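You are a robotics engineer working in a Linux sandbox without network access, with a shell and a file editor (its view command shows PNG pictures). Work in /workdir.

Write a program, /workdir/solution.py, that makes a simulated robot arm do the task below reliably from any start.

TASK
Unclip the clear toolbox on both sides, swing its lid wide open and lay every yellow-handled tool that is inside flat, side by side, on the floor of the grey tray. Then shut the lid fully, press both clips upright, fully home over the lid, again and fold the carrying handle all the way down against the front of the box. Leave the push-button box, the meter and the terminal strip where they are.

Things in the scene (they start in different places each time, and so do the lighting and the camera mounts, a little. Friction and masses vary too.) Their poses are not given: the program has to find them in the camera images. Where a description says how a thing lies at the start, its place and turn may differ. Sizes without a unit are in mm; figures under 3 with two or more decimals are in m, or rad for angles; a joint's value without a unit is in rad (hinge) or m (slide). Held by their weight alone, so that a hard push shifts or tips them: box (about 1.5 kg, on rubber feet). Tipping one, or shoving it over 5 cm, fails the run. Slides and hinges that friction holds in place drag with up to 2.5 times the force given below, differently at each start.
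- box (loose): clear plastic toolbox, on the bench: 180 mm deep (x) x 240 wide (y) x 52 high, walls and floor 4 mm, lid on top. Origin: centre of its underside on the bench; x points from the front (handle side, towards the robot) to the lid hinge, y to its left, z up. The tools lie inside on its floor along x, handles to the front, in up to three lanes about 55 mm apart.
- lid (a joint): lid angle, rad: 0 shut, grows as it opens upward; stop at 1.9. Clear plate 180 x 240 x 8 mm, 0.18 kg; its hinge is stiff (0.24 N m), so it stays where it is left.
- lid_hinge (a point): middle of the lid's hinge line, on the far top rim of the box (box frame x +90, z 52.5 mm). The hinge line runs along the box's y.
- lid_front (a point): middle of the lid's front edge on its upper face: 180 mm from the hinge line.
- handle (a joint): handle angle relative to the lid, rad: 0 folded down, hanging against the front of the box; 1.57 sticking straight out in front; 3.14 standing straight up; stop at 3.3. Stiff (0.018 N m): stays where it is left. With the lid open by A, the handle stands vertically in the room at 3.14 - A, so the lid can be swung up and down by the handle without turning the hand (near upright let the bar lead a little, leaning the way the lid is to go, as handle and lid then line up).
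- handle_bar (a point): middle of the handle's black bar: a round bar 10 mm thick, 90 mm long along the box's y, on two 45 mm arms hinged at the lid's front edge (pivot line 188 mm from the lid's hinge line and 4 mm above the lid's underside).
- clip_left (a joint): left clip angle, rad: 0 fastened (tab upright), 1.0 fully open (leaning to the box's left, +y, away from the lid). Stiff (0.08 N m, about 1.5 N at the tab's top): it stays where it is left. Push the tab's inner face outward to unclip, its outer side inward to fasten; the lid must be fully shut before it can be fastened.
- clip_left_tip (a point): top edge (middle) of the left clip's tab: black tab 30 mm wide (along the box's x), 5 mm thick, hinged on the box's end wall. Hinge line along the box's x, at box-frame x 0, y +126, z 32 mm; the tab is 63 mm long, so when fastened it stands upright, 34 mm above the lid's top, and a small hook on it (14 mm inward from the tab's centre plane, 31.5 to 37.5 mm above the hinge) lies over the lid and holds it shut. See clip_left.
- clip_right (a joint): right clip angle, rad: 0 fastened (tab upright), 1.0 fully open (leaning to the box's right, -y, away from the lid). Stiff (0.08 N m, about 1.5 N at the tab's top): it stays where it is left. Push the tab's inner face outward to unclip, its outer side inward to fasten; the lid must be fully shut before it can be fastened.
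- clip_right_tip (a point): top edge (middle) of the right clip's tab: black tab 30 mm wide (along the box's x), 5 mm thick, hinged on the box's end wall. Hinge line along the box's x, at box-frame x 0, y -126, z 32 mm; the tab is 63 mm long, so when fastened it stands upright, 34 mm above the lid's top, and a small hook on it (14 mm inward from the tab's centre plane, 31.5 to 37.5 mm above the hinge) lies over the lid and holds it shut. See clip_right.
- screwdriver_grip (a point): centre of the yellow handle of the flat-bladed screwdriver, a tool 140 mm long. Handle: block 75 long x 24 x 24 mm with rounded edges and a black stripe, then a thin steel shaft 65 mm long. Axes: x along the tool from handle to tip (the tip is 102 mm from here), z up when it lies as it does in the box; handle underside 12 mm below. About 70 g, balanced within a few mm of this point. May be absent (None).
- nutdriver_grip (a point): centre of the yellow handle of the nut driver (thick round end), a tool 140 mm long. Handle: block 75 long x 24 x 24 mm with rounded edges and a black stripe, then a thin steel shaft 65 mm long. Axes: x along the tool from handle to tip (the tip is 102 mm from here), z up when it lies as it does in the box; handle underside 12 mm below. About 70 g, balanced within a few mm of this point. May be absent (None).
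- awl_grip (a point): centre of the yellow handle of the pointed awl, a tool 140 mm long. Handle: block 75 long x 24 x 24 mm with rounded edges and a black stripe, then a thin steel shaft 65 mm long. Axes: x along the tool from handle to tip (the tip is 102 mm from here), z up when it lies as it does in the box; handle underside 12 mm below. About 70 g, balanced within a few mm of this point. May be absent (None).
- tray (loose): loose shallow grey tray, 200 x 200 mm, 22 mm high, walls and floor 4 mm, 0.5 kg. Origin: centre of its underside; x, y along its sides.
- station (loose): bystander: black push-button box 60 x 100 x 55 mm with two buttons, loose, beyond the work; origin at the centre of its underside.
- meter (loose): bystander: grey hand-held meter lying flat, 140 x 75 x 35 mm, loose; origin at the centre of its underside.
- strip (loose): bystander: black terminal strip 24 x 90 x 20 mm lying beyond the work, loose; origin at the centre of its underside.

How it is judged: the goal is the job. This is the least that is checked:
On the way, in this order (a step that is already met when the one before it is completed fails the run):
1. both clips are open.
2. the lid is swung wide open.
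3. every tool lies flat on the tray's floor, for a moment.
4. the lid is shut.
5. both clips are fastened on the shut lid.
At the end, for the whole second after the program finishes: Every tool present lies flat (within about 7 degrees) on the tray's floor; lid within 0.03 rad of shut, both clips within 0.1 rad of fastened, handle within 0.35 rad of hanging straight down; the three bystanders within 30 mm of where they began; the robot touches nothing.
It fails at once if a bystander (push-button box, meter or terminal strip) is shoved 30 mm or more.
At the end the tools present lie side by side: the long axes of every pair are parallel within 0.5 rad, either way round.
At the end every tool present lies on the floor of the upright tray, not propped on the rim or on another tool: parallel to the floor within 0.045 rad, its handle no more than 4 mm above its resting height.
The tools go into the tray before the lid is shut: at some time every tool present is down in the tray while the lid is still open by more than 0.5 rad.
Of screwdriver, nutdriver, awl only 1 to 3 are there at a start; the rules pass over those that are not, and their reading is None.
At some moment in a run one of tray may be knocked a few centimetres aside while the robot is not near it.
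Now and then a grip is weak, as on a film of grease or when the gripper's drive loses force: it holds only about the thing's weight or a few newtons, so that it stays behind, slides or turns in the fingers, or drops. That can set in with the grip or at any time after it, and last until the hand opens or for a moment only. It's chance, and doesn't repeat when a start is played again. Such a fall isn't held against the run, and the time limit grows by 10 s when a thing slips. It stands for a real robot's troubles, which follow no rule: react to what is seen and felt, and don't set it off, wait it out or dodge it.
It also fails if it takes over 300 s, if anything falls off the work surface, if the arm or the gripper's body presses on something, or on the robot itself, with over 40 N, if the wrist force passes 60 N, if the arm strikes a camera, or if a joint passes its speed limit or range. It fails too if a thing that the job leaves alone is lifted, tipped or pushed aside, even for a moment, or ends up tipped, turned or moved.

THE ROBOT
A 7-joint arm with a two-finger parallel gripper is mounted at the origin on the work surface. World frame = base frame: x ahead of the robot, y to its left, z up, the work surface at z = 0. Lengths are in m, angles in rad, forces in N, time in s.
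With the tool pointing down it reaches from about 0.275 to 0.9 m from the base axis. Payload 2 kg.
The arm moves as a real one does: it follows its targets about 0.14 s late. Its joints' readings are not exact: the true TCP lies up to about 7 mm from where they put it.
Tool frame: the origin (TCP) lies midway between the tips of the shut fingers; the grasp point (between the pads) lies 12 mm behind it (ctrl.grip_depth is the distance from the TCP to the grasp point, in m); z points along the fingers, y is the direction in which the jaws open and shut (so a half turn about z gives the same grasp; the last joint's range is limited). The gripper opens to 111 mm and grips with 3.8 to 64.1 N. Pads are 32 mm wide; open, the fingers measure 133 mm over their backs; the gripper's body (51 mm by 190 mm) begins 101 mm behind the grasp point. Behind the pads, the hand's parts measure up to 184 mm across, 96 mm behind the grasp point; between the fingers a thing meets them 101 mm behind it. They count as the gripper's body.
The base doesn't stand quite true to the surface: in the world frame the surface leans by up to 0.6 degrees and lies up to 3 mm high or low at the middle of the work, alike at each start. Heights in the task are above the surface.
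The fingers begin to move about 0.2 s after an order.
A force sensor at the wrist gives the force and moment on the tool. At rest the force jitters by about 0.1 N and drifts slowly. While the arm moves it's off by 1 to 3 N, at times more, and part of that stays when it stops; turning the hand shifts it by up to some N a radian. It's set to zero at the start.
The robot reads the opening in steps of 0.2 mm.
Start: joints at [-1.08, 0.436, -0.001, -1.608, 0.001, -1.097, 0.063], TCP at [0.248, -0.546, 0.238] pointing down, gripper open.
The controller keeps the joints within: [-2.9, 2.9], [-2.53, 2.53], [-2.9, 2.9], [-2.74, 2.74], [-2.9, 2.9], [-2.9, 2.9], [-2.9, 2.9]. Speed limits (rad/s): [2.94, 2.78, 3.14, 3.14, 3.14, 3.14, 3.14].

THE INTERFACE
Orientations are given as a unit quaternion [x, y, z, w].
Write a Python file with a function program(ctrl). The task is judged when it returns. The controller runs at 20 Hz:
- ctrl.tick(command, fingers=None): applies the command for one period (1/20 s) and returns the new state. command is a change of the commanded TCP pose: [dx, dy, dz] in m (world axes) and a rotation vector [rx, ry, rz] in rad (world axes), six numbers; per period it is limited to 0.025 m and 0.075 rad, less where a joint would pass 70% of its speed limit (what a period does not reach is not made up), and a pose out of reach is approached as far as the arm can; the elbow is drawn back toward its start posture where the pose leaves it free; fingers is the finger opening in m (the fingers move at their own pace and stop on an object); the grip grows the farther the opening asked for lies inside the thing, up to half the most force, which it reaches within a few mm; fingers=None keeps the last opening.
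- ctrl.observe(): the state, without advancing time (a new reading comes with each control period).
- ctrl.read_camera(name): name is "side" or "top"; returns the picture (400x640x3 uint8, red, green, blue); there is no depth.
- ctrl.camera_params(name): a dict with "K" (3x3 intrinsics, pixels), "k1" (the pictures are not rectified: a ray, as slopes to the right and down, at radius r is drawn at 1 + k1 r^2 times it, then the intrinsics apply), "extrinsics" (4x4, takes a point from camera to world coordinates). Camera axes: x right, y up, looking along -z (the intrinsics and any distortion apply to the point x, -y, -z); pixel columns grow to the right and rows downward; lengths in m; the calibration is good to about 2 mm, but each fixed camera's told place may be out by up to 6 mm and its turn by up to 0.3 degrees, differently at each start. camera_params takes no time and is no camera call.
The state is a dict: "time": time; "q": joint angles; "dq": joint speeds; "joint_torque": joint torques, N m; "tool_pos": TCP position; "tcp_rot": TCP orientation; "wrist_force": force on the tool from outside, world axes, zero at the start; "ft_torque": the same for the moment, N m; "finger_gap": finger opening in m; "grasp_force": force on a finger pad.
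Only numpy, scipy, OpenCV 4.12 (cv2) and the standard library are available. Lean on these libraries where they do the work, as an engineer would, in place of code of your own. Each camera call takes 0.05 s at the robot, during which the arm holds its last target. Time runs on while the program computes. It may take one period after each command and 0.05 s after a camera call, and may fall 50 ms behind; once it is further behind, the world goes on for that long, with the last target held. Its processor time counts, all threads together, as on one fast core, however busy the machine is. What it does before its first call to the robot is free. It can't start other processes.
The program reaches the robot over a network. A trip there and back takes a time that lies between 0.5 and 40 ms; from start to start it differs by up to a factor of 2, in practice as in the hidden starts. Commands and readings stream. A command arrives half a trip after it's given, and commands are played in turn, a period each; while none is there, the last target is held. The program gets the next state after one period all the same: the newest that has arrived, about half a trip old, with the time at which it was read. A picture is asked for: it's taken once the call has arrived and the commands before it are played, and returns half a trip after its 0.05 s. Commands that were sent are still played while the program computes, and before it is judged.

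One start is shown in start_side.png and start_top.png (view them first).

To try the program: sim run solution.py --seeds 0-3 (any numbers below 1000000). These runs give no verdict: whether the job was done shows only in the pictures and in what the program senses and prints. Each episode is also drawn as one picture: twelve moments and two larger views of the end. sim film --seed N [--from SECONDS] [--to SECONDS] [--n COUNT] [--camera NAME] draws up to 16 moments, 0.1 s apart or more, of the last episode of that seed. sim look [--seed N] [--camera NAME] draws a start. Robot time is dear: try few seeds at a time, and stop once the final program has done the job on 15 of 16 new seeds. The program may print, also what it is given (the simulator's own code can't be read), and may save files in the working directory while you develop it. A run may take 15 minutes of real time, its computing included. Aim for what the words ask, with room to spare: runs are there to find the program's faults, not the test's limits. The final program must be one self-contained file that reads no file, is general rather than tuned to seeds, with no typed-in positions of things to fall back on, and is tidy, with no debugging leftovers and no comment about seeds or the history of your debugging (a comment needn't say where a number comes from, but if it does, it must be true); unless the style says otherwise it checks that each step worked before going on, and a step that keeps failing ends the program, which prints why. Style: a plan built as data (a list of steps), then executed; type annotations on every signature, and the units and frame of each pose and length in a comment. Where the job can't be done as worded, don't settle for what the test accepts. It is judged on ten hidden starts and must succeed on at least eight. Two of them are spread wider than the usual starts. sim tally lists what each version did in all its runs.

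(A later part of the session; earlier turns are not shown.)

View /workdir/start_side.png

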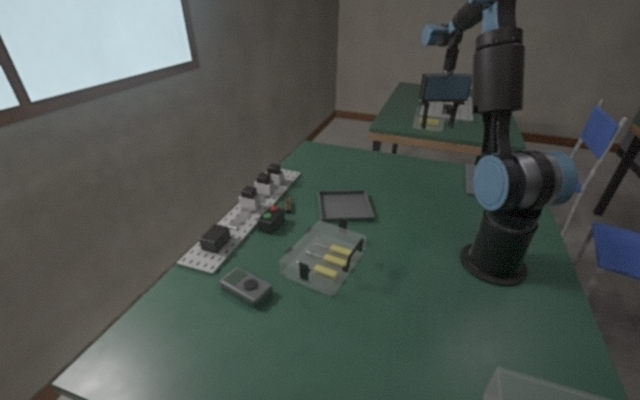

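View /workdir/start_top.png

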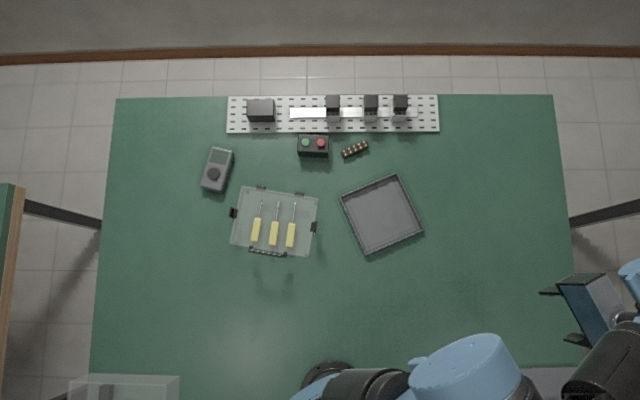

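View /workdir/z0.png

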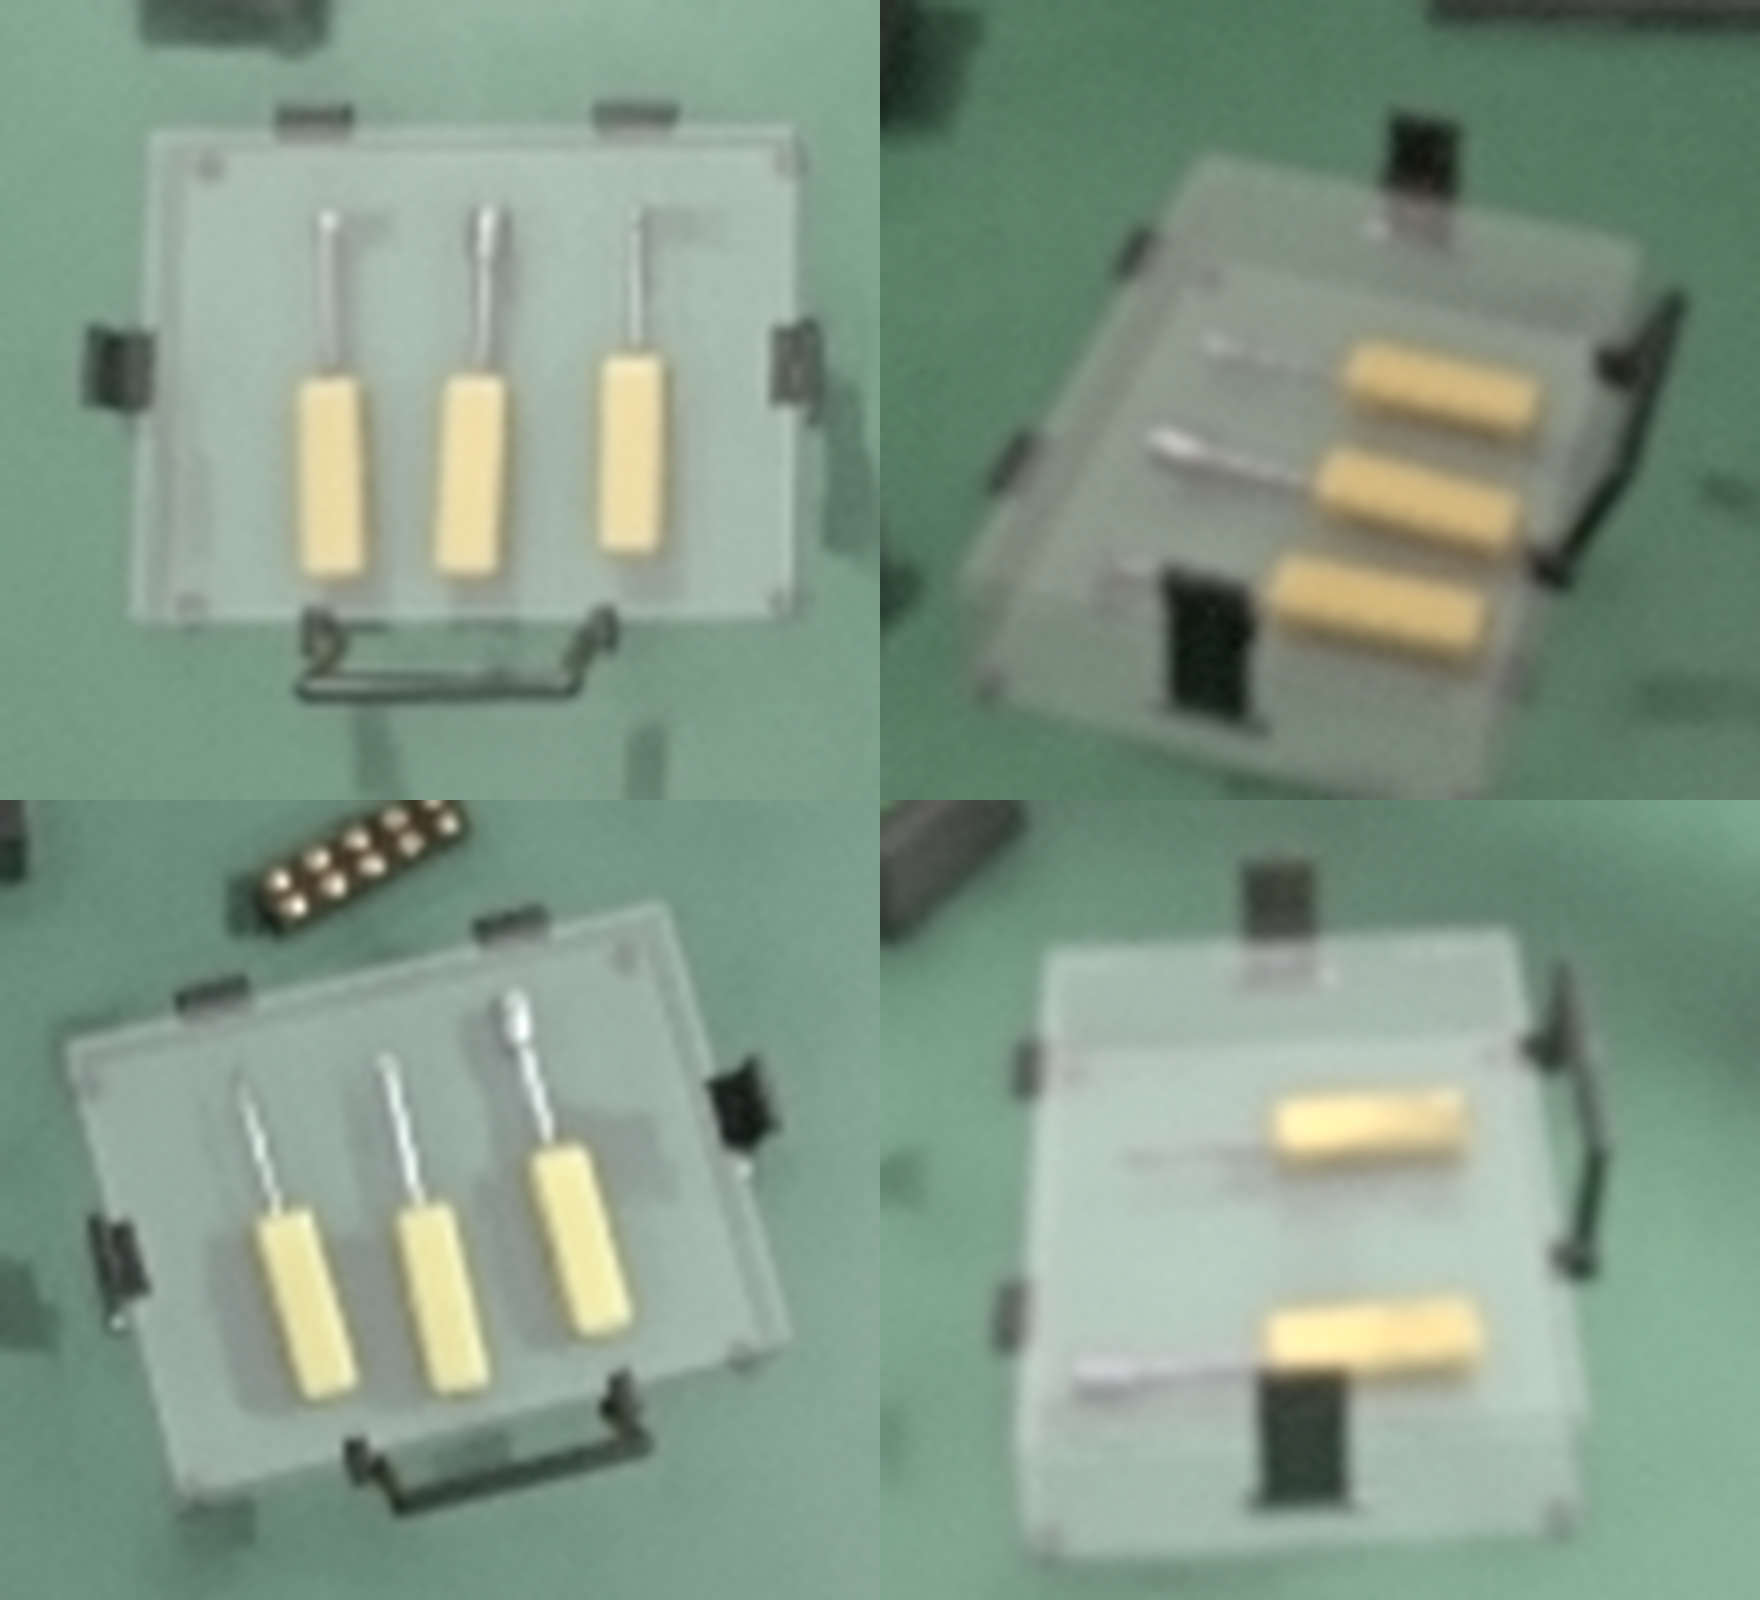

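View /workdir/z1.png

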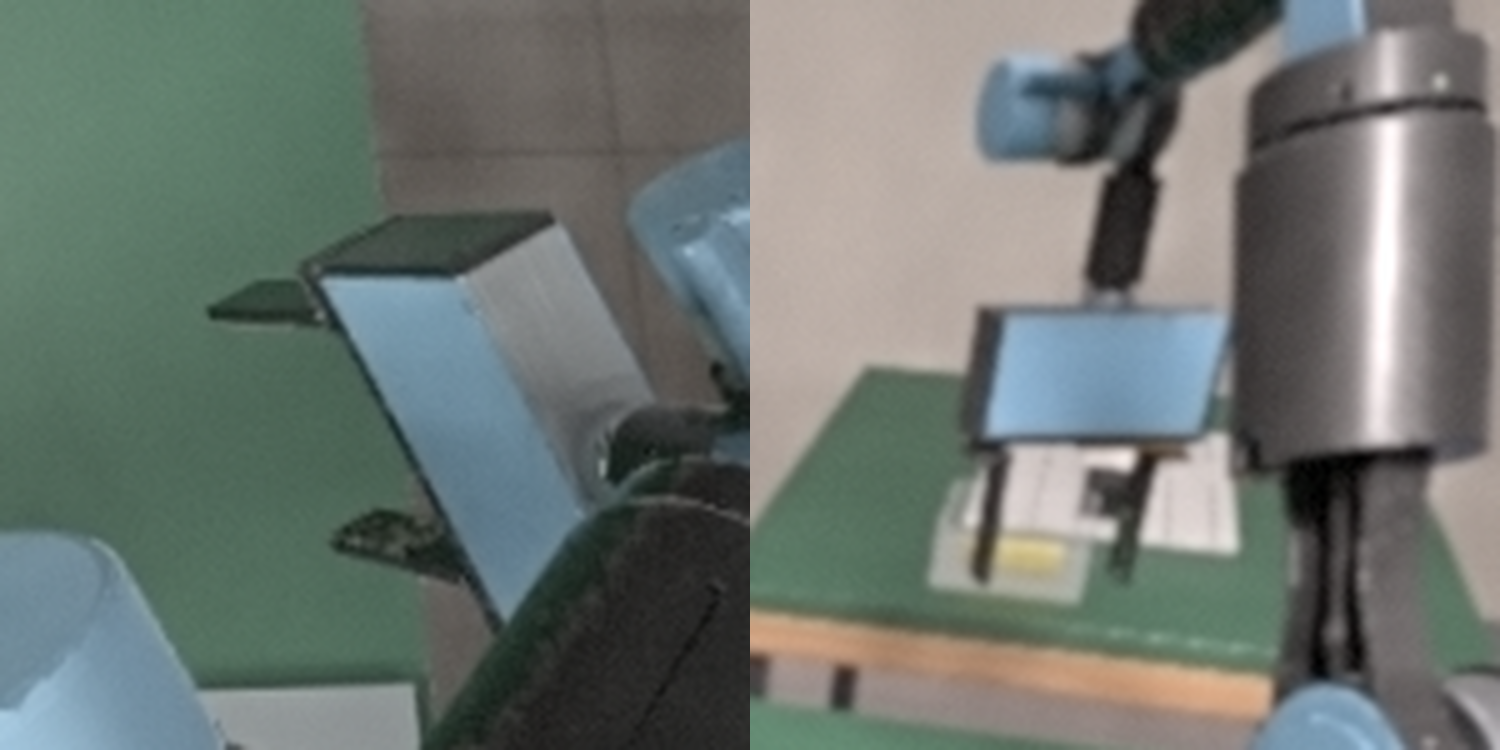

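```bash
cd /workdir; mkdir -p src; cat > src/a_head.py <<'E'
"""Unclip and open a toolbox, lay its tools in a tray, then shut it, clip it and fold its handle.

The job is the list of steps made by build_plan(); execute() runs each step until its check holds.

Units: metres, radians, newtons and seconds, unless a comment says pixels (px).
Frames:
  world  the robot's base frame, as the arm's own readings give it.
  box    origin under the middle of the box; x towards the lid's hinge, y to the left, z up.
  lid    origin on the hinge line, axes as the box's while the lid is shut.
  tray   origin under the middle of the tray; x and y along its sides.
  tool   origin in the middle of a yellow handle; x towards the tool's tip.
"""
from __future__ import annotations

import itertools
from dataclasses import dataclass, field, replace
from functools import partial
from typing import Any, Callable, Sequence

import cv2
import numpy as np
from scipy import ndimage, optimize
from scipy.spatial.transform import Rotation

Array = np.ndarray
Vector = Sequence[float] | np.ndarray

# The box (m, box frame; angles in rad).
BOX_HALF_X, BOX_HALF_Y = 0.090, 0.120
BOX_RIM_Z = 0.052
FLOOR = 0.004                             # thickness of the floors and walls of box and tray
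HINGE = np.array([0.090, 0.0, 0.0525])    # middle of the lid's hinge line
LID_LENGTH, LID_THICKNESS = 0.180, 0.008
LID_TOP_Z = HINGE[2] + LID_THICKNESS
PIVOT = np.array([-0.188, 0.0, 0.004])    # the carrying handle's pivot (m, lid frame)
HANDLE_ARM, BAR_RADIUS, BAR_HALF = 0.045, 0.005, 0.045
CLIP_HINGE_Y, CLIP_HINGE_Z = 0.126, 0.032
CLIP_LENGTH, CLIP_HALF_WIDTH, CLIP_HALF_THICKNESS = 0.063, 0.015, 0.0025
LEFT, RIGHT = 1, -1                       # sign of box y on either side

# The tray (m, tray frame) and the tools (m, tool frame).
TRAY_HALF, TRAY_HEIGHT = 0.100, 0.022
GRIP_HALF_LENGTH, GRIP_HALF_WIDTH = 0.0375, 0.012
TOOL_TIP_X = 0.102

# The bench area that is searched for things (m, world frame).
SEARCH_X, SEARCH_Y = (0.20, 0.92), (-0.62, 0.62)


class StepFailed(Exception):
    """One try at a step went wrong; the message says how."""


# ---------------------------------------------------------------- geometry

def wrap(angle: float, period: float = 2 * np.pi) -> float:
    """The angle (rad) brought to within half a period of zero."""
    return (angle + period / 2) % period - period / 2


@dataclass(frozen=True)
class Pose:
    """A level frame: its origin (m) and its turn about z (rad), both in the world frame."""
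    x: float
    y: float
    z: float
    yaw: float

    @property
    def origin(self) -> Array:
        return np.array([self.x, self.y, self.z])

    @property
    def axes(self) -> Array:
        c, s = np.cos(self.yaw), np.sin(self.yaw)
        return np.array([[c, -s, 0.0], [s, c, 0.0], [0.0, 0.0, 1.0]])

    def to_world(self, points: Vector) -> Array:
        """Points (m) from this frame to the world frame."""
        return np.asarray(points) @ self.axes.T + self.origin

    def to_local(self, points: Vector) -> Array:
        """Points (m) from the world frame to this frame."""
        return (np.asarray(points) - self.origin) @ self.axes

    def shifted(self, offset: Vector, turn: float = 0.0) -> Pose:
        """This frame moved by an offset (m, its own axes) and turned (rad)."""
        return Pose(*self.to_world(offset), self.yaw + turn)


def cuboid(x: Vector, y: Vector, z: Vector) -> Array:
    """The eight corners of a block, from its two bounds along each axis."""
    return np.array(list(itertools.product(x, y, z)))


def on_lid(points: Vector, lid: float) -> Array:
    """Points (m) from the lid frame to the box frame, with the lid open by `lid` (rad)."""
    c, s = np.cos(lid), np.sin(lid)
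    return HINGE + np.asarray(points) @ np.array([[c, 0.0, -s], [0.0, 1.0, 0.0], [s, 0.0, c]])


def on_clip(points: Vector, side: int, angle: float) -> Array:
    """Points (m; along the hinge, outward, up the tab) to the box frame, at a clip angle (rad)."""
    c, s = np.cos(angle), np.sin(angle)
    turned = np.asarray(points) @ np.array([[1.0, 0.0, 0.0], [0.0, c, -s], [0.0, s, c]])
    return (turned + [0.0, CLIP_HINGE_Y, CLIP_HINGE_Z]) * [1, side, 1]


def bar_centre(lid: float, handle: float) -> Array:
    """Middle of the handle's bar (m, box frame) at a lid angle and a handle angle (rad)."""
    return on_lid(PIVOT - HANDLE_ARM * np.array([np.sin(handle), 0.0, np.cos(handle)]), lid)


SHUT_BOX = cuboid((-BOX_HALF_X, BOX_HALF_X), (-BOX_HALF_Y, BOX_HALF_Y), (0.0, LID_TOP_Z))
LID_PLATE = cuboid((-LID_LENGTH, 0.0), (-BOX_HALF_Y, BOX_HALF_Y), (0.0, LID_THICKNESS))
CLIP_TAB = cuboid((-CLIP_HALF_WIDTH, CLIP_HALF_WIDTH),
                  (-CLIP_HALF_THICKNESS, CLIP_HALF_THICKNESS), (0.0, CLIP_LENGTH))
TRAY_BLOCK = cuboid((-TRAY_HALF, TRAY_HALF), (-TRAY_HALF, TRAY_HALF), (0.0, TRAY_HEIGHT))


E
cat > src/b_vision.py <<'E'
# ---------------------------------------------------------------- seeing

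class Camera:
    """A fixed camera. `shift` (m, world axes) corrects the place it is told to be at."""

    def __init__(self, params: dict[str, Any]) -> None:
        self.matrix = np.array(params["K"], float)
        self.k1 = float(params["k1"])
        extrinsics = np.array(params["extrinsics"], float)
        self.axes = extrinsics[:3, :3] * [1, -1, -1]     # right, down and ahead (world axes)
        self.told_place = extrinsics[:3, 3]              # m, world frame
        self.shift = np.zeros(3)

    @property
    def place(self) -> Array:
        return self.told_place + self.shift

    def project(self, points: Array) -> Array:
        """Pixels (column, row) of points (m, world frame)."""
        local = (points - self.place) @ self.axes
        slopes = local[..., :2] / local[..., 2:]
        slopes = slopes * (1 + self.k1 * np.sum(slopes ** 2, axis=-1, keepdims=True))
        return slopes * np.diag(self.matrix)[:2] + self.matrix[:2, 2]

    def unproject(self, pixels: Array, z: float) -> Array:
        """Points (m, world frame) at height z (m) that are seen at pixels (column, row)."""
        slopes = cv2.undistortPoints(np.asarray(pixels, float).reshape(-1, 1, 2), self.matrix,
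                                     np.array([self.k1, 0.0, 0.0, 0.0])).reshape(-1, 2)
        rays = np.column_stack([slopes, np.ones(len(slopes))]) @ self.axes.T
        return self.place + rays * ((z - self.place[2]) / rays[:, 2:])


def sample(image: Array, pixels: Array) -> Array:
    """An image's values at fractional pixels (column, row)."""
    return ndimage.map_coordinates(image, [pixels[..., 1], pixels[..., 0]], order=1, mode="nearest")


class View:
    """One camera's picture, as cue images that depend little on the lighting."""

    def __init__(self, camera: Camera, picture: Array) -> None:
        self.camera = camera
        smooth = cv2.GaussianBlur(picture.astype(np.float32), (0, 0), 0.6)
        red, green, blue = cv2.split(smooth)
        level = (red + green + blue) / 3 + 10
        self.pale = np.log((red + blue) / 2 + 10)        # clear plastic pales the green bench
        self.grey = ((red + blue) / 2 - green) / level   # about 0 on grey, negative on green
        self.yellow = (np.minimum(red, green) - blue) / level
        self.light = np.log(level)
        self.dark = cv2.morphologyEx(self.light, cv2.MORPH_BLACKHAT, np.ones((15, 15), np.uint8))

    def at(self, cue: Array, points: Array) -> Array:
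        """A cue's values where points (m, world frame) are seen."""
        return sample(cue, self.camera.project(points))

    def outline(self, cue: Array, corners: Array, step: float) -> float:
        """How much (-1 to 1) a cue is higher just inside a convex body's outline than outside.

        `corners` are in m, world frame; `step` is the rise of the cue that counts as a clear edge.
        """
        pixels = self.camera.project(corners)
        hull = pixels[cv2.convexHull(pixels.astype(np.float32), returnPoints=False)[:, 0]]
        sides = np.roll(hull, -1, axis=0) - hull
        lengths = np.linalg.norm(sides, axis=1)
        inward = (sides[:, ::-1] * [-1, 1] / lengths[:, None])[:, None]
        edge = hull[:, None] + sides[:, None] * ((np.arange(24) + 0.5) / 24)[:, None]
        inside, outside = sample(cue, np.stack([edge + inward, edge - inward]))
        return float(np.average(np.tanh((inside - outside) / step).mean(axis=1), weights=lengths))


def maximise(score: Callable[[Array], float], steps: Vector) -> tuple[Array, float]:
    """The best parameters near zero and their score; `steps` sets each parameter's scale."""
    size = len(steps)
    simplex = np.vstack([np.zeros(size), np.eye(size)])
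    result = optimize.minimize(lambda u: -score(u * steps), simplex[0], method="Nelder-Mead",
                               options={"initial_simplex": simplex, "xatol": 0.03, "fatol": 1e-3})
    return result.x * steps, -result.fun


def fit_pose(score: Callable[[Pose], float], guess: Pose) -> tuple[Pose, float]:
    """The best-scoring pose (world frame) near a guess, at the same height, and its score."""
    change, best = maximise(lambda u: score(guess.shifted((u[0], u[1], 0.0), u[2])),
                            (0.004, 0.004, 0.03))
    return guess.shifted((change[0], change[1], 0.0), change[2]), best


def grid(xs: Array, ys: Array) -> Array:
    """All points (x, y, 0) of a level grid, indexed by x and then y."""
    return np.stack(np.meshgrid(xs, ys, [0.0], indexing="ij"), axis=-1)[:, :, 0]


def search_pose(view: View, cue: Array, guess: Pose, offsets: Array, turns: Array,
                probes: Array, weights: Array) -> Pose:
    """The pose, among offsets (m) and turns (rad) of a guess, whose probes (m) score the most."""
    shifts = offsets.reshape(-1, 3)
    places = guess.to_world(shifts)[:, None]
    scores = [view.at(cue, places + probes @ guess.shifted((0, 0, 0), turn).axes.T) @ weights
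              for turn in turns]
    turn, place = np.unravel_index(np.argmax(scores), np.shape(scores))
    return guess.shifted(shifts[place], turns[turn])


def find_grips(view: View, z: float) -> list[Pose]:
    """The yellow handles (world frame) if their middles are at height z (m); yaw is modulo pi."""
    mask = cv2.morphologyEx((view.yellow > 0.12).astype(np.uint8), cv2.MORPH_OPEN, np.ones((3, 3)))
    labels, count = ndimage.label(mask)
    grips = []
    for label in range(1, count + 1):
        blob = labels == label
        rows, columns = np.nonzero(blob & (view.yellow > 0.5 * np.percentile(view.yellow[blob], 80)))
        points = view.camera.unproject(np.column_stack([columns, rows]), z)[:, :2]
        if len(points) < 30:
            continue
        centre = points.mean(axis=0)
        variances, directions = np.linalg.eigh(np.cov(points.T))
        width, length = np.sqrt(12 * variances)
        if (SEARCH_X[0] < centre[0] < SEARCH_X[1] and SEARCH_Y[0] < centre[1] < SEARCH_Y[1]
                and 0.045 < length < 0.10 and 0.015 < width < 0.045):
            grips.append(Pose(*centre, z, wrap(np.arctan2(*directions[::-1, 1]), np.pi)))
    return grips


def box_score(view: View, box: Pose, clips: dict[int, float]) -> float:
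    """How well the shut box at a pose (world frame) with these clip angles (rad) fits a view."""
    tabs = [view.outline(view.dark, box.to_world(on_clip(CLIP_TAB, side, angle)), 0.4)
            for side, angle in clips.items()]
    return view.outline(view.pale, box.to_world(SHUT_BOX), 0.15) + 0.1 * sum(tabs)


def search_box(view: View, guess: Pose, offsets: Array, turns: Array) -> Pose:
    """A rough pose (world frame) of the shut, clipped box, from its black clips and hinges."""
    tabs = [(x, side * (CLIP_HINGE_Y - 0.002), z) for side in (LEFT, RIGHT)
            for x in (-0.01, 0.0, 0.01) for z in (0.067, 0.085)]
    knuckles = [(HINGE[0] + 0.004, side * y, LID_TOP_Z - 0.004) for side in (LEFT, RIGHT)
                for y in (0.05, 0.06, 0.07)]
    beside_tabs = [(x, side * CLIP_HINGE_Y, 0.075) for side in (LEFT, RIGHT) for x in (-0.026, 0.026)]
    beside_knuckles = [(HINGE[0] + 0.004, y, LID_TOP_Z - 0.004) for y in (-0.09, -0.03, 0.03, 0.09)]
    black, clear = tabs + knuckles, beside_tabs + beside_knuckles
    weights = np.array([1 / len(black)] * len(black) + [-1 / len(clear)] * len(clear))
    return search_pose(view, np.minimum(view.dark, 0.7), guess, offsets, turns,
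                       np.array(black + clear), weights)


def find_box(view: View, grips: list[Pose]) -> tuple[Pose, float]:
    """The shut, clipped box (world frame) around the yellow handles, and its score."""
    guess = Pose(*np.mean([(g.x, g.y) for g in grips], axis=0), 0.0, np.mean([g.yaw for g in grips]))
    offsets = grid(np.arange(0.0, 0.065, 0.003), np.arange(-0.081, 0.082, 0.003))
    rough = search_box(view, guess, offsets, np.arange(-0.21, 0.22, 0.03))
    return fit_pose(lambda box: box_score(view, box, {LEFT: 0.0, RIGHT: 0.0}), rough)


def align_camera(view: View, box: Pose) -> None:
    """Shift a camera across its line of sight until it sees the shut, clipped box at its pose."""
    camera = view.camera
    span = np.arange(-0.03, 0.031, 0.003)
    camera.shift += box.origin - search_box(view, box, grid(span, span), np.zeros(1)).origin
    across = camera.axes[:, :2]
    change, _ = maximise(lambda u: box_score(view, Pose(*(box.origin + across @ u), box.yaw),
                                             {LEFT: 0.0, RIGHT: 0.0}), (0.003, 0.003))
    camera.shift -= across @ change


def tray_score(view: View, tray: Pose) -> float:
    """How well the tray at a pose (world frame) fits a view."""
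    return view.outline(view.grey, tray.to_world(TRAY_BLOCK), 0.12)


def find_tray(view: View, box: Pose) -> tuple[Pose, float]:
    """The tray (world frame) and its score: the best grey square on green, clear of the box."""
    cell = 0.004                                         # m, of the map of the bench
    points = grid(np.arange(*SEARCH_X, cell), np.arange(*SEARCH_Y, cell)) + [0, 0, box.z]
    grey = np.minimum(view.at(view.grey, points + [0, 0, TRAY_HEIGHT / 2]), 0.0)
    clear_of_box = np.linalg.norm(points - box.origin, axis=-1) > BOX_HALF_X + 0.8 * TRAY_HALF
    span = np.arange(-40, 41) * cell
    candidates = []
    for yaw in np.arange(0.0, np.pi / 2, np.pi / 36):
        reach = np.abs(Pose(0, 0, 0, yaw).to_local(grid(span, span))).max(axis=-1) - TRAY_HALF
        inner, outer = (reach > -0.02) & (reach < 0), (reach > 0) & (reach < 0.02)
        kernel = inner / inner.sum() - outer / outer.sum()
        scores = np.where(clear_of_box, cv2.filter2D(grey, -1, kernel), -1.0)
        candidates.append((scores.max(), Pose(*points.reshape(-1, 3)[scores.argmax()], yaw)))
    return fit_pose(partial(tray_score, view), max(candidates, key=lambda c: c[0])[1])


def measure_clip(views: list[View], box: Pose, side: int) -> float:
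    """A clip's angle (rad)."""
    angles = np.arange(-0.1, 1.15, 0.025)
    scores = [sum(v.outline(v.dark, box.to_world(on_clip(CLIP_TAB, side, a)), 0.5) for v in views)
              for a in angles]
    return float(angles[np.argmax(scores)])


def handle_score(view: View, box: Pose, lid: float, handles: Array) -> Array:
    """How much the bar and its arms show as dark lines, at a lid angle and each handle angle (rad)."""
    pivot = on_lid(PIVOT, lid)
    bars = np.array([bar_centre(lid, handle) for handle in handles])[:, None]
    across = np.array([0.0, BAR_HALF, 0.0])
    lines = [(bars - across, bars + across, 2.0), (pivot - across, bars - across, 0.5),
             (pivot + across, bars + across, 0.5)]
    total = np.zeros(len(handles))
    for start, end, weight in lines:
        pixels = view.camera.project(box.to_world(start + (end - start) * np.linspace(0.1, 1, 10)[:, None]))
        along = pixels[:, -1:] - pixels[:, :1]
        aside = 3.0 * along[..., ::-1] * [-1, 1] / (np.linalg.norm(along, axis=-1, keepdims=True) + 1e-6)
        flanks = np.minimum(sample(view.light, pixels + aside), sample(view.light, pixels - aside))
        total += weight * np.tanh((flanks - sample(view.light, pixels)) / 0.5).mean(axis=1)
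    return total


def measure_handle(views: list[View], box: Pose, lids: Vector) -> tuple[float, float]:
    """The lid's angle, one of `lids`, and the handle's angle (rad)."""
    handles = np.arange(-0.1, 3.35, 0.04)
    scores = np.array([
        sum(handle_score(v, box, lid, handles)
            + v.outline(v.pale, box.to_world(on_lid(LID_PLATE, lid)), 0.1) for v in views)
        for lid in lids])
    row, column = np.unravel_index(scores.argmax(), scores.shape)
    return float(lids[row]), float(handles[column])


E
cat > tv.py <<'E'
import pickle,time,sys
exec(open('src/a_head.py').read()+open('src/b_vision.py').read())
def draw(im,cam,pts,f,o,col):
    p=cam.project(pts); h=p[cv2.convexHull(p.astype(np.float32),returnPoints=False)[:,0]]
    cv2.polylines(im,[np.round(((h-o+.5)*f-.5)*16).astype(np.int32)],True,col,1,cv2.LINE_AA,4)
tiles=[]
for i in range(24):
    d=pickle.load(open(f'data/seed{i}.pkl','rb'))
    t=time.process_time()
    V=[View(Camera(d[c+'_p']),np.mean(d[c][:2],0)) for c in('top','side')]
    g=find_grips(V[0],0.02); box,s=find_box(V[0],g); align_camera(V[1],box)
    tray,ts=find_tray(V[0],box)
    cl=[measure_clip(V,box,k) for k in(1,-1)]
    A,h=measure_handle(V,box,np.arange(0,1.95,.025))
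    hs=[measure_handle([v],box,[0])[1] for v in V]
    print(i,'box %.3f %.3f %.2f s%.2f'%(box.x,box.y,box.yaw,s),'side %.2f'%box_score(V[1],box,{1:0,-1:0}),(V[1].camera.shift*1e3).round(),'tray %.3f %.3f s%.2f %.2f'%(tray.x,tray.y,ts,tray_score(V[1],tray)),np.round(cl,2),round(A,2),round(h,2),np.round(hs,2),[(*(box.to_local(q.origin)[:2]*1e3).round().tolist(),round(float(q.yaw-box.yaw),2)) for q in g],'%.2fs'%(time.process_time()-t))
    row=[]
    for v,c in zip(V,('top','side')):
        o=(v.camera.project(box.origin+[0,0,.04])-[60,50]).astype(int);f=3.5
        im=cv2.resize(np.mean(d[c],0).astype(np.uint8)[o[1]:o[1]+100,o[0]:o[0]+120,::-1],None,fx=f,fy=f,interpolation=cv2.INTER_CUBIC)
        draw(im,v.camera,box.to_world(SHUT_BOX),f,o,(0,0,255)); draw(im,v.camera,tray.to_world(TRAY_BLOCK),f,o,(0,0,255))
        for k,a in zip((1,-1),cl): draw(im,v.camera,box.to_world(on_clip(CLIP_TAB,k,a)),f,o,(0,255,255))
        draw(im,v.camera,box.to_world(np.array([p+[0,y,0] for p in(on_lid(PIVOT,A),bar_centre(A,h)) for y in(-.045,.045)])),f,o,(255,255,0))
        row.append(im)
    tiles.append(np.hstack(row))
for p in range(2): cv2.imwrite(f'z{p}.png',np.vstack([np.hstack(tiles[p*12+j*2:p*12+j*2+2]) for j in range(6)]))
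E
python3 tv.py
```

View /workdir/z1.png

```text
0 box 0.599 0.122 -0.56 s0.12 side 0.16 [ 5.  8. -1.] tray 0.647 -0.261 s0.55 0.48 [ 0.2 -0.1] 1.33 3.14 [3.14 3.34] [(207.0, -103.0, -0.97), (-63.0, -83.0, 0.61), (-131.0, -4.0, 0.69)] 0.41s
1 box 0.587 -0.210 -0.15 s0.18 side 0.23 [-41.  15.  -4.] tray 0.549 0.200 s0.63 0.22 [0.02 1.12] 0.1 0.5 [1.5  3.06] [(96.0, 188.0, -1.2), (-48.0, -82.0, 0.49), (-96.0, 12.0, 0.55)] 0.42s
2 box 0.628 0.069 -0.76 s0.16 side 0.05 [-31.  -7.   4.] tray 0.480 -0.258 s0.57 0.28 [ 0.57 -0.05] 0.7 2.26 [-0.02  2.66] [(181.0, -57.0, -0.49), (-116.0, 50.0, 0.53), (-88.0, 3.0, 0.51), (-60.0, -46.0, 0.58)] 0.39s
3 box 0.593 -0.195 -0.00 s0.88 side 0.73 [ 0.  4. -2.] tray 0.573 0.209 s0.50 0.57 [-0.05 -0.  ] 0.0 2.9 [2.9  2.86] [(-33.0, 5.0, -0.08)] 0.37s
4 box 0.579 0.177 1.03 s0.16 side 0.29 [ 15. -48.  12.] tray 0.527 -0.209 s0.53 0.02 [0.05 0.02] 0.0 2.78 [1.54 2.74] [(-103.0, -256.0, 0.11), (-10.0, 101.0, -0.63), (60.0, 179.0, -0.62)] 0.38s
5 box 0.582 -0.072 0.80 s0.14 side 0.06 [ -4. -25.  -3.] tray 0.641 0.179 s0.57 0.16 [0.8  0.27] 1.28 1.74 [0.1  0.86] [(37.0, -135.0, 0.66), (-169.0, -24.0, -0.86)] 0.36s
6 box 0.487 0.229 0.05 s0.95 side 0.80 [-5. -5. -3.] tray 0.440 -0.122 s0.44 0.51 [-0.  -0.1] 0.05 -0.1 [-0.06  2.98] [(-25.0, 3.0, -0.06), (-37.0, -57.0, -0.03)] 0.36s
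7 box 0.559 -0.101 -0.31 s0.85 side 0.82 [ -1. -11.  -9.] tray 0.563 0.188 s0.43 0.40 [0.02 0.02] 0.0 2.74 [2.74 2.7 ] [(-34.0, 2.0, -0.06), (-34.0, -55.0, -0.04)] 0.36s
8 box 0.588 0.190 0.64 s0.17 side 0.11 [ 21. -37.   7.] tray 0.460 -0.095 s0.51 -0.01 [0.02 0.45] 0.18 1.06 [0.9  2.38] [(-57.0, -334.0, 0.51), (-53.0, 48.0, -0.36), (-38.0, 105.0, -0.37), (-14.0, 151.0, -0.28)] 0.36s
9 box 0.606 -0.191 0.89 s0.07 side 0.10 [  9. -35.  -0.] tray 0.473 0.268 s0.51 0.06 [0.05 0.12] 0.23 2.3 [0.1  1.58] [(147.0, -28.0, 0.46), (-152.0, 43.0, -0.91)] 0.35s
10 box 0.686 0.034 0.36 s0.07 side 0.07 [ -5.  31. -10.] tray 0.443 -0.250 s0.51 0.20 [ 0.57 -0.1 ] 0.85 1.98 [1.5 0.3] [(2.0, -110.0, 0.81), (-105.0, 88.0, -0.49)] 0.37s
11 box 0.522 0.271 0.13 s0.99 side 0.90 [-11.   3.  -2.] tray 0.475 -0.272 s0.52 0.45 [-0.  -0.1] 0.0 2.78 [2.78 2.82] [(-31.0, -58.0, 0.06), (-37.0, -4.0, 0.03)] 0.35s
12 box 0.597 -0.074 0.26 s0.89 side 0.54 [-2.  0. -5.] tray 0.567 0.242 s0.46 0.26 [-0.1  -0.08] 0.0 2.7 [2.66 2.78] [(146.0, -18.0, -1.31), (-29.0, -58.0, -0.03), (-38.0, 2.0, -0.06), (-28.0, 53.0, 0.01)] 0.38s
13 box 0.597 -0.236 0.48 s0.05 side 0.17 [ 12. -10.  -5.] tray 0.632 0.246 s0.49 0.46 [ 0.05 -0.1 ] 0.45 0.86 [3.26 0.78] [(221.0, 57.0, 0.95), (-102.0, 55.0, -0.66), (-129.0, 4.0, -0.72)] 0.36s
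14 box 0.619 -0.124 0.07 s0.65 side 0.73 [-3.  5. -3.] tray 0.598 0.215 s0.46 0.21 [-0.1  -0.03] 0.0 2.94 [2.94 2.94] [(-33.0, -53.0, 0.01)] 0.36s
15 box 0.538 0.305 0.22 s0.65 side 0.35 [ 3. -7.  1.] tray 0.909 0.253 s0.24 0.13 [-0.  -0.1] 0.03 2.7 [2.74 2.74] [(-26.0, -4.0, 0.02), (-38.0, 55.0, -0.01)] 0.36s
16 box 0.638 -0.143 0.60 s0.11 side 0.22 [4. 5. 3.] tray 0.432 0.270 s0.61 0.11 [-0.05  0.45] 1.28 1.42 [3.1  0.78] [(93.0, -20.0, 0.8), (-104.0, -24.0, -0.53), (-80.0, 27.0, -0.43)] 0.35s
17 box 0.521 0.191 0.05 s0.92 side 0.86 [-10.   9.  -1.] tray 0.567 -0.172 s0.49 0.48 [-0.  -0.1] 0.0 2.86 [2.94 2.82] [(-25.0, 3.0, 0.02), (-32.0, 54.0, -0.03)] 0.34s
18 box 0.535 -0.116 0.07 s1.02 side 0.99 [ 0. -8. -2.] tray 0.486 0.288 s0.62 0.50 [-0.1  -0.05] 0.0 2.94 [2.98 2.9 ] [(-28.0, 2.0, 0.02), (-30.0, 58.0, -0.06), (-38.0, -55.0, 0.02)] 0.35s
19 box 0.585 -0.169 -0.16 s0.77 side 0.56 [-2. 12. -2.] tray 0.551 0.207 s0.46 0.37 [ 0.07 -0.05] 0.0 2.82 [2.86 2.78] [(-32.0, 2.0, -0.02)] 0.35s
20 box 0.549 -0.296 0.20 s0.93 side 1.01 [-8.  5. -1.] tray 0.468 0.171 s0.51 0.50 [-0.   -0.03] 0.0 3.06 [3.06 3.06] [(-33.0, -55.0, -0.02), (-39.0, -5.0, 0.06), (-38.0, 54.0, 0.0)] 0.36s
21 box 0.457 0.275 -0.01 s0.80 side 0.73 [13.  3. -4.] tray 0.434 -0.172 s0.52 0.54 [-0.  -0.1] 0.0 2.78 [2.74 2.82] [(-31.0, -58.0, 0.0), (-37.0, 55.0, 0.07), (-37.0, 2.0, -0.02)] 0.36s
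22 box 0.562 -0.124 -0.26 s0.88 side 0.81 [ 3. -7. -5.] tray 0.529 0.276 s0.47 0.43 [-0.1   0.02] 0.0 2.7 [2.7  2.66] [(-40.0, 56.0, -0.02), (-37.0, -1.0, -0.03), (-32.0, -53.0, -0.02)] 0.33s
23 box 0.537 0.293 -0.11 s0.85 side 0.31 [ 7. -5. -1.] tray 0.913 0.243 s0.29 0.18 [-0.03 -0.08] 0.03 2.74 [2.74 2.82] [(-35.0, -3.0, -0.04), (-34.0, -56.0, -0.06)] 0.30s
```

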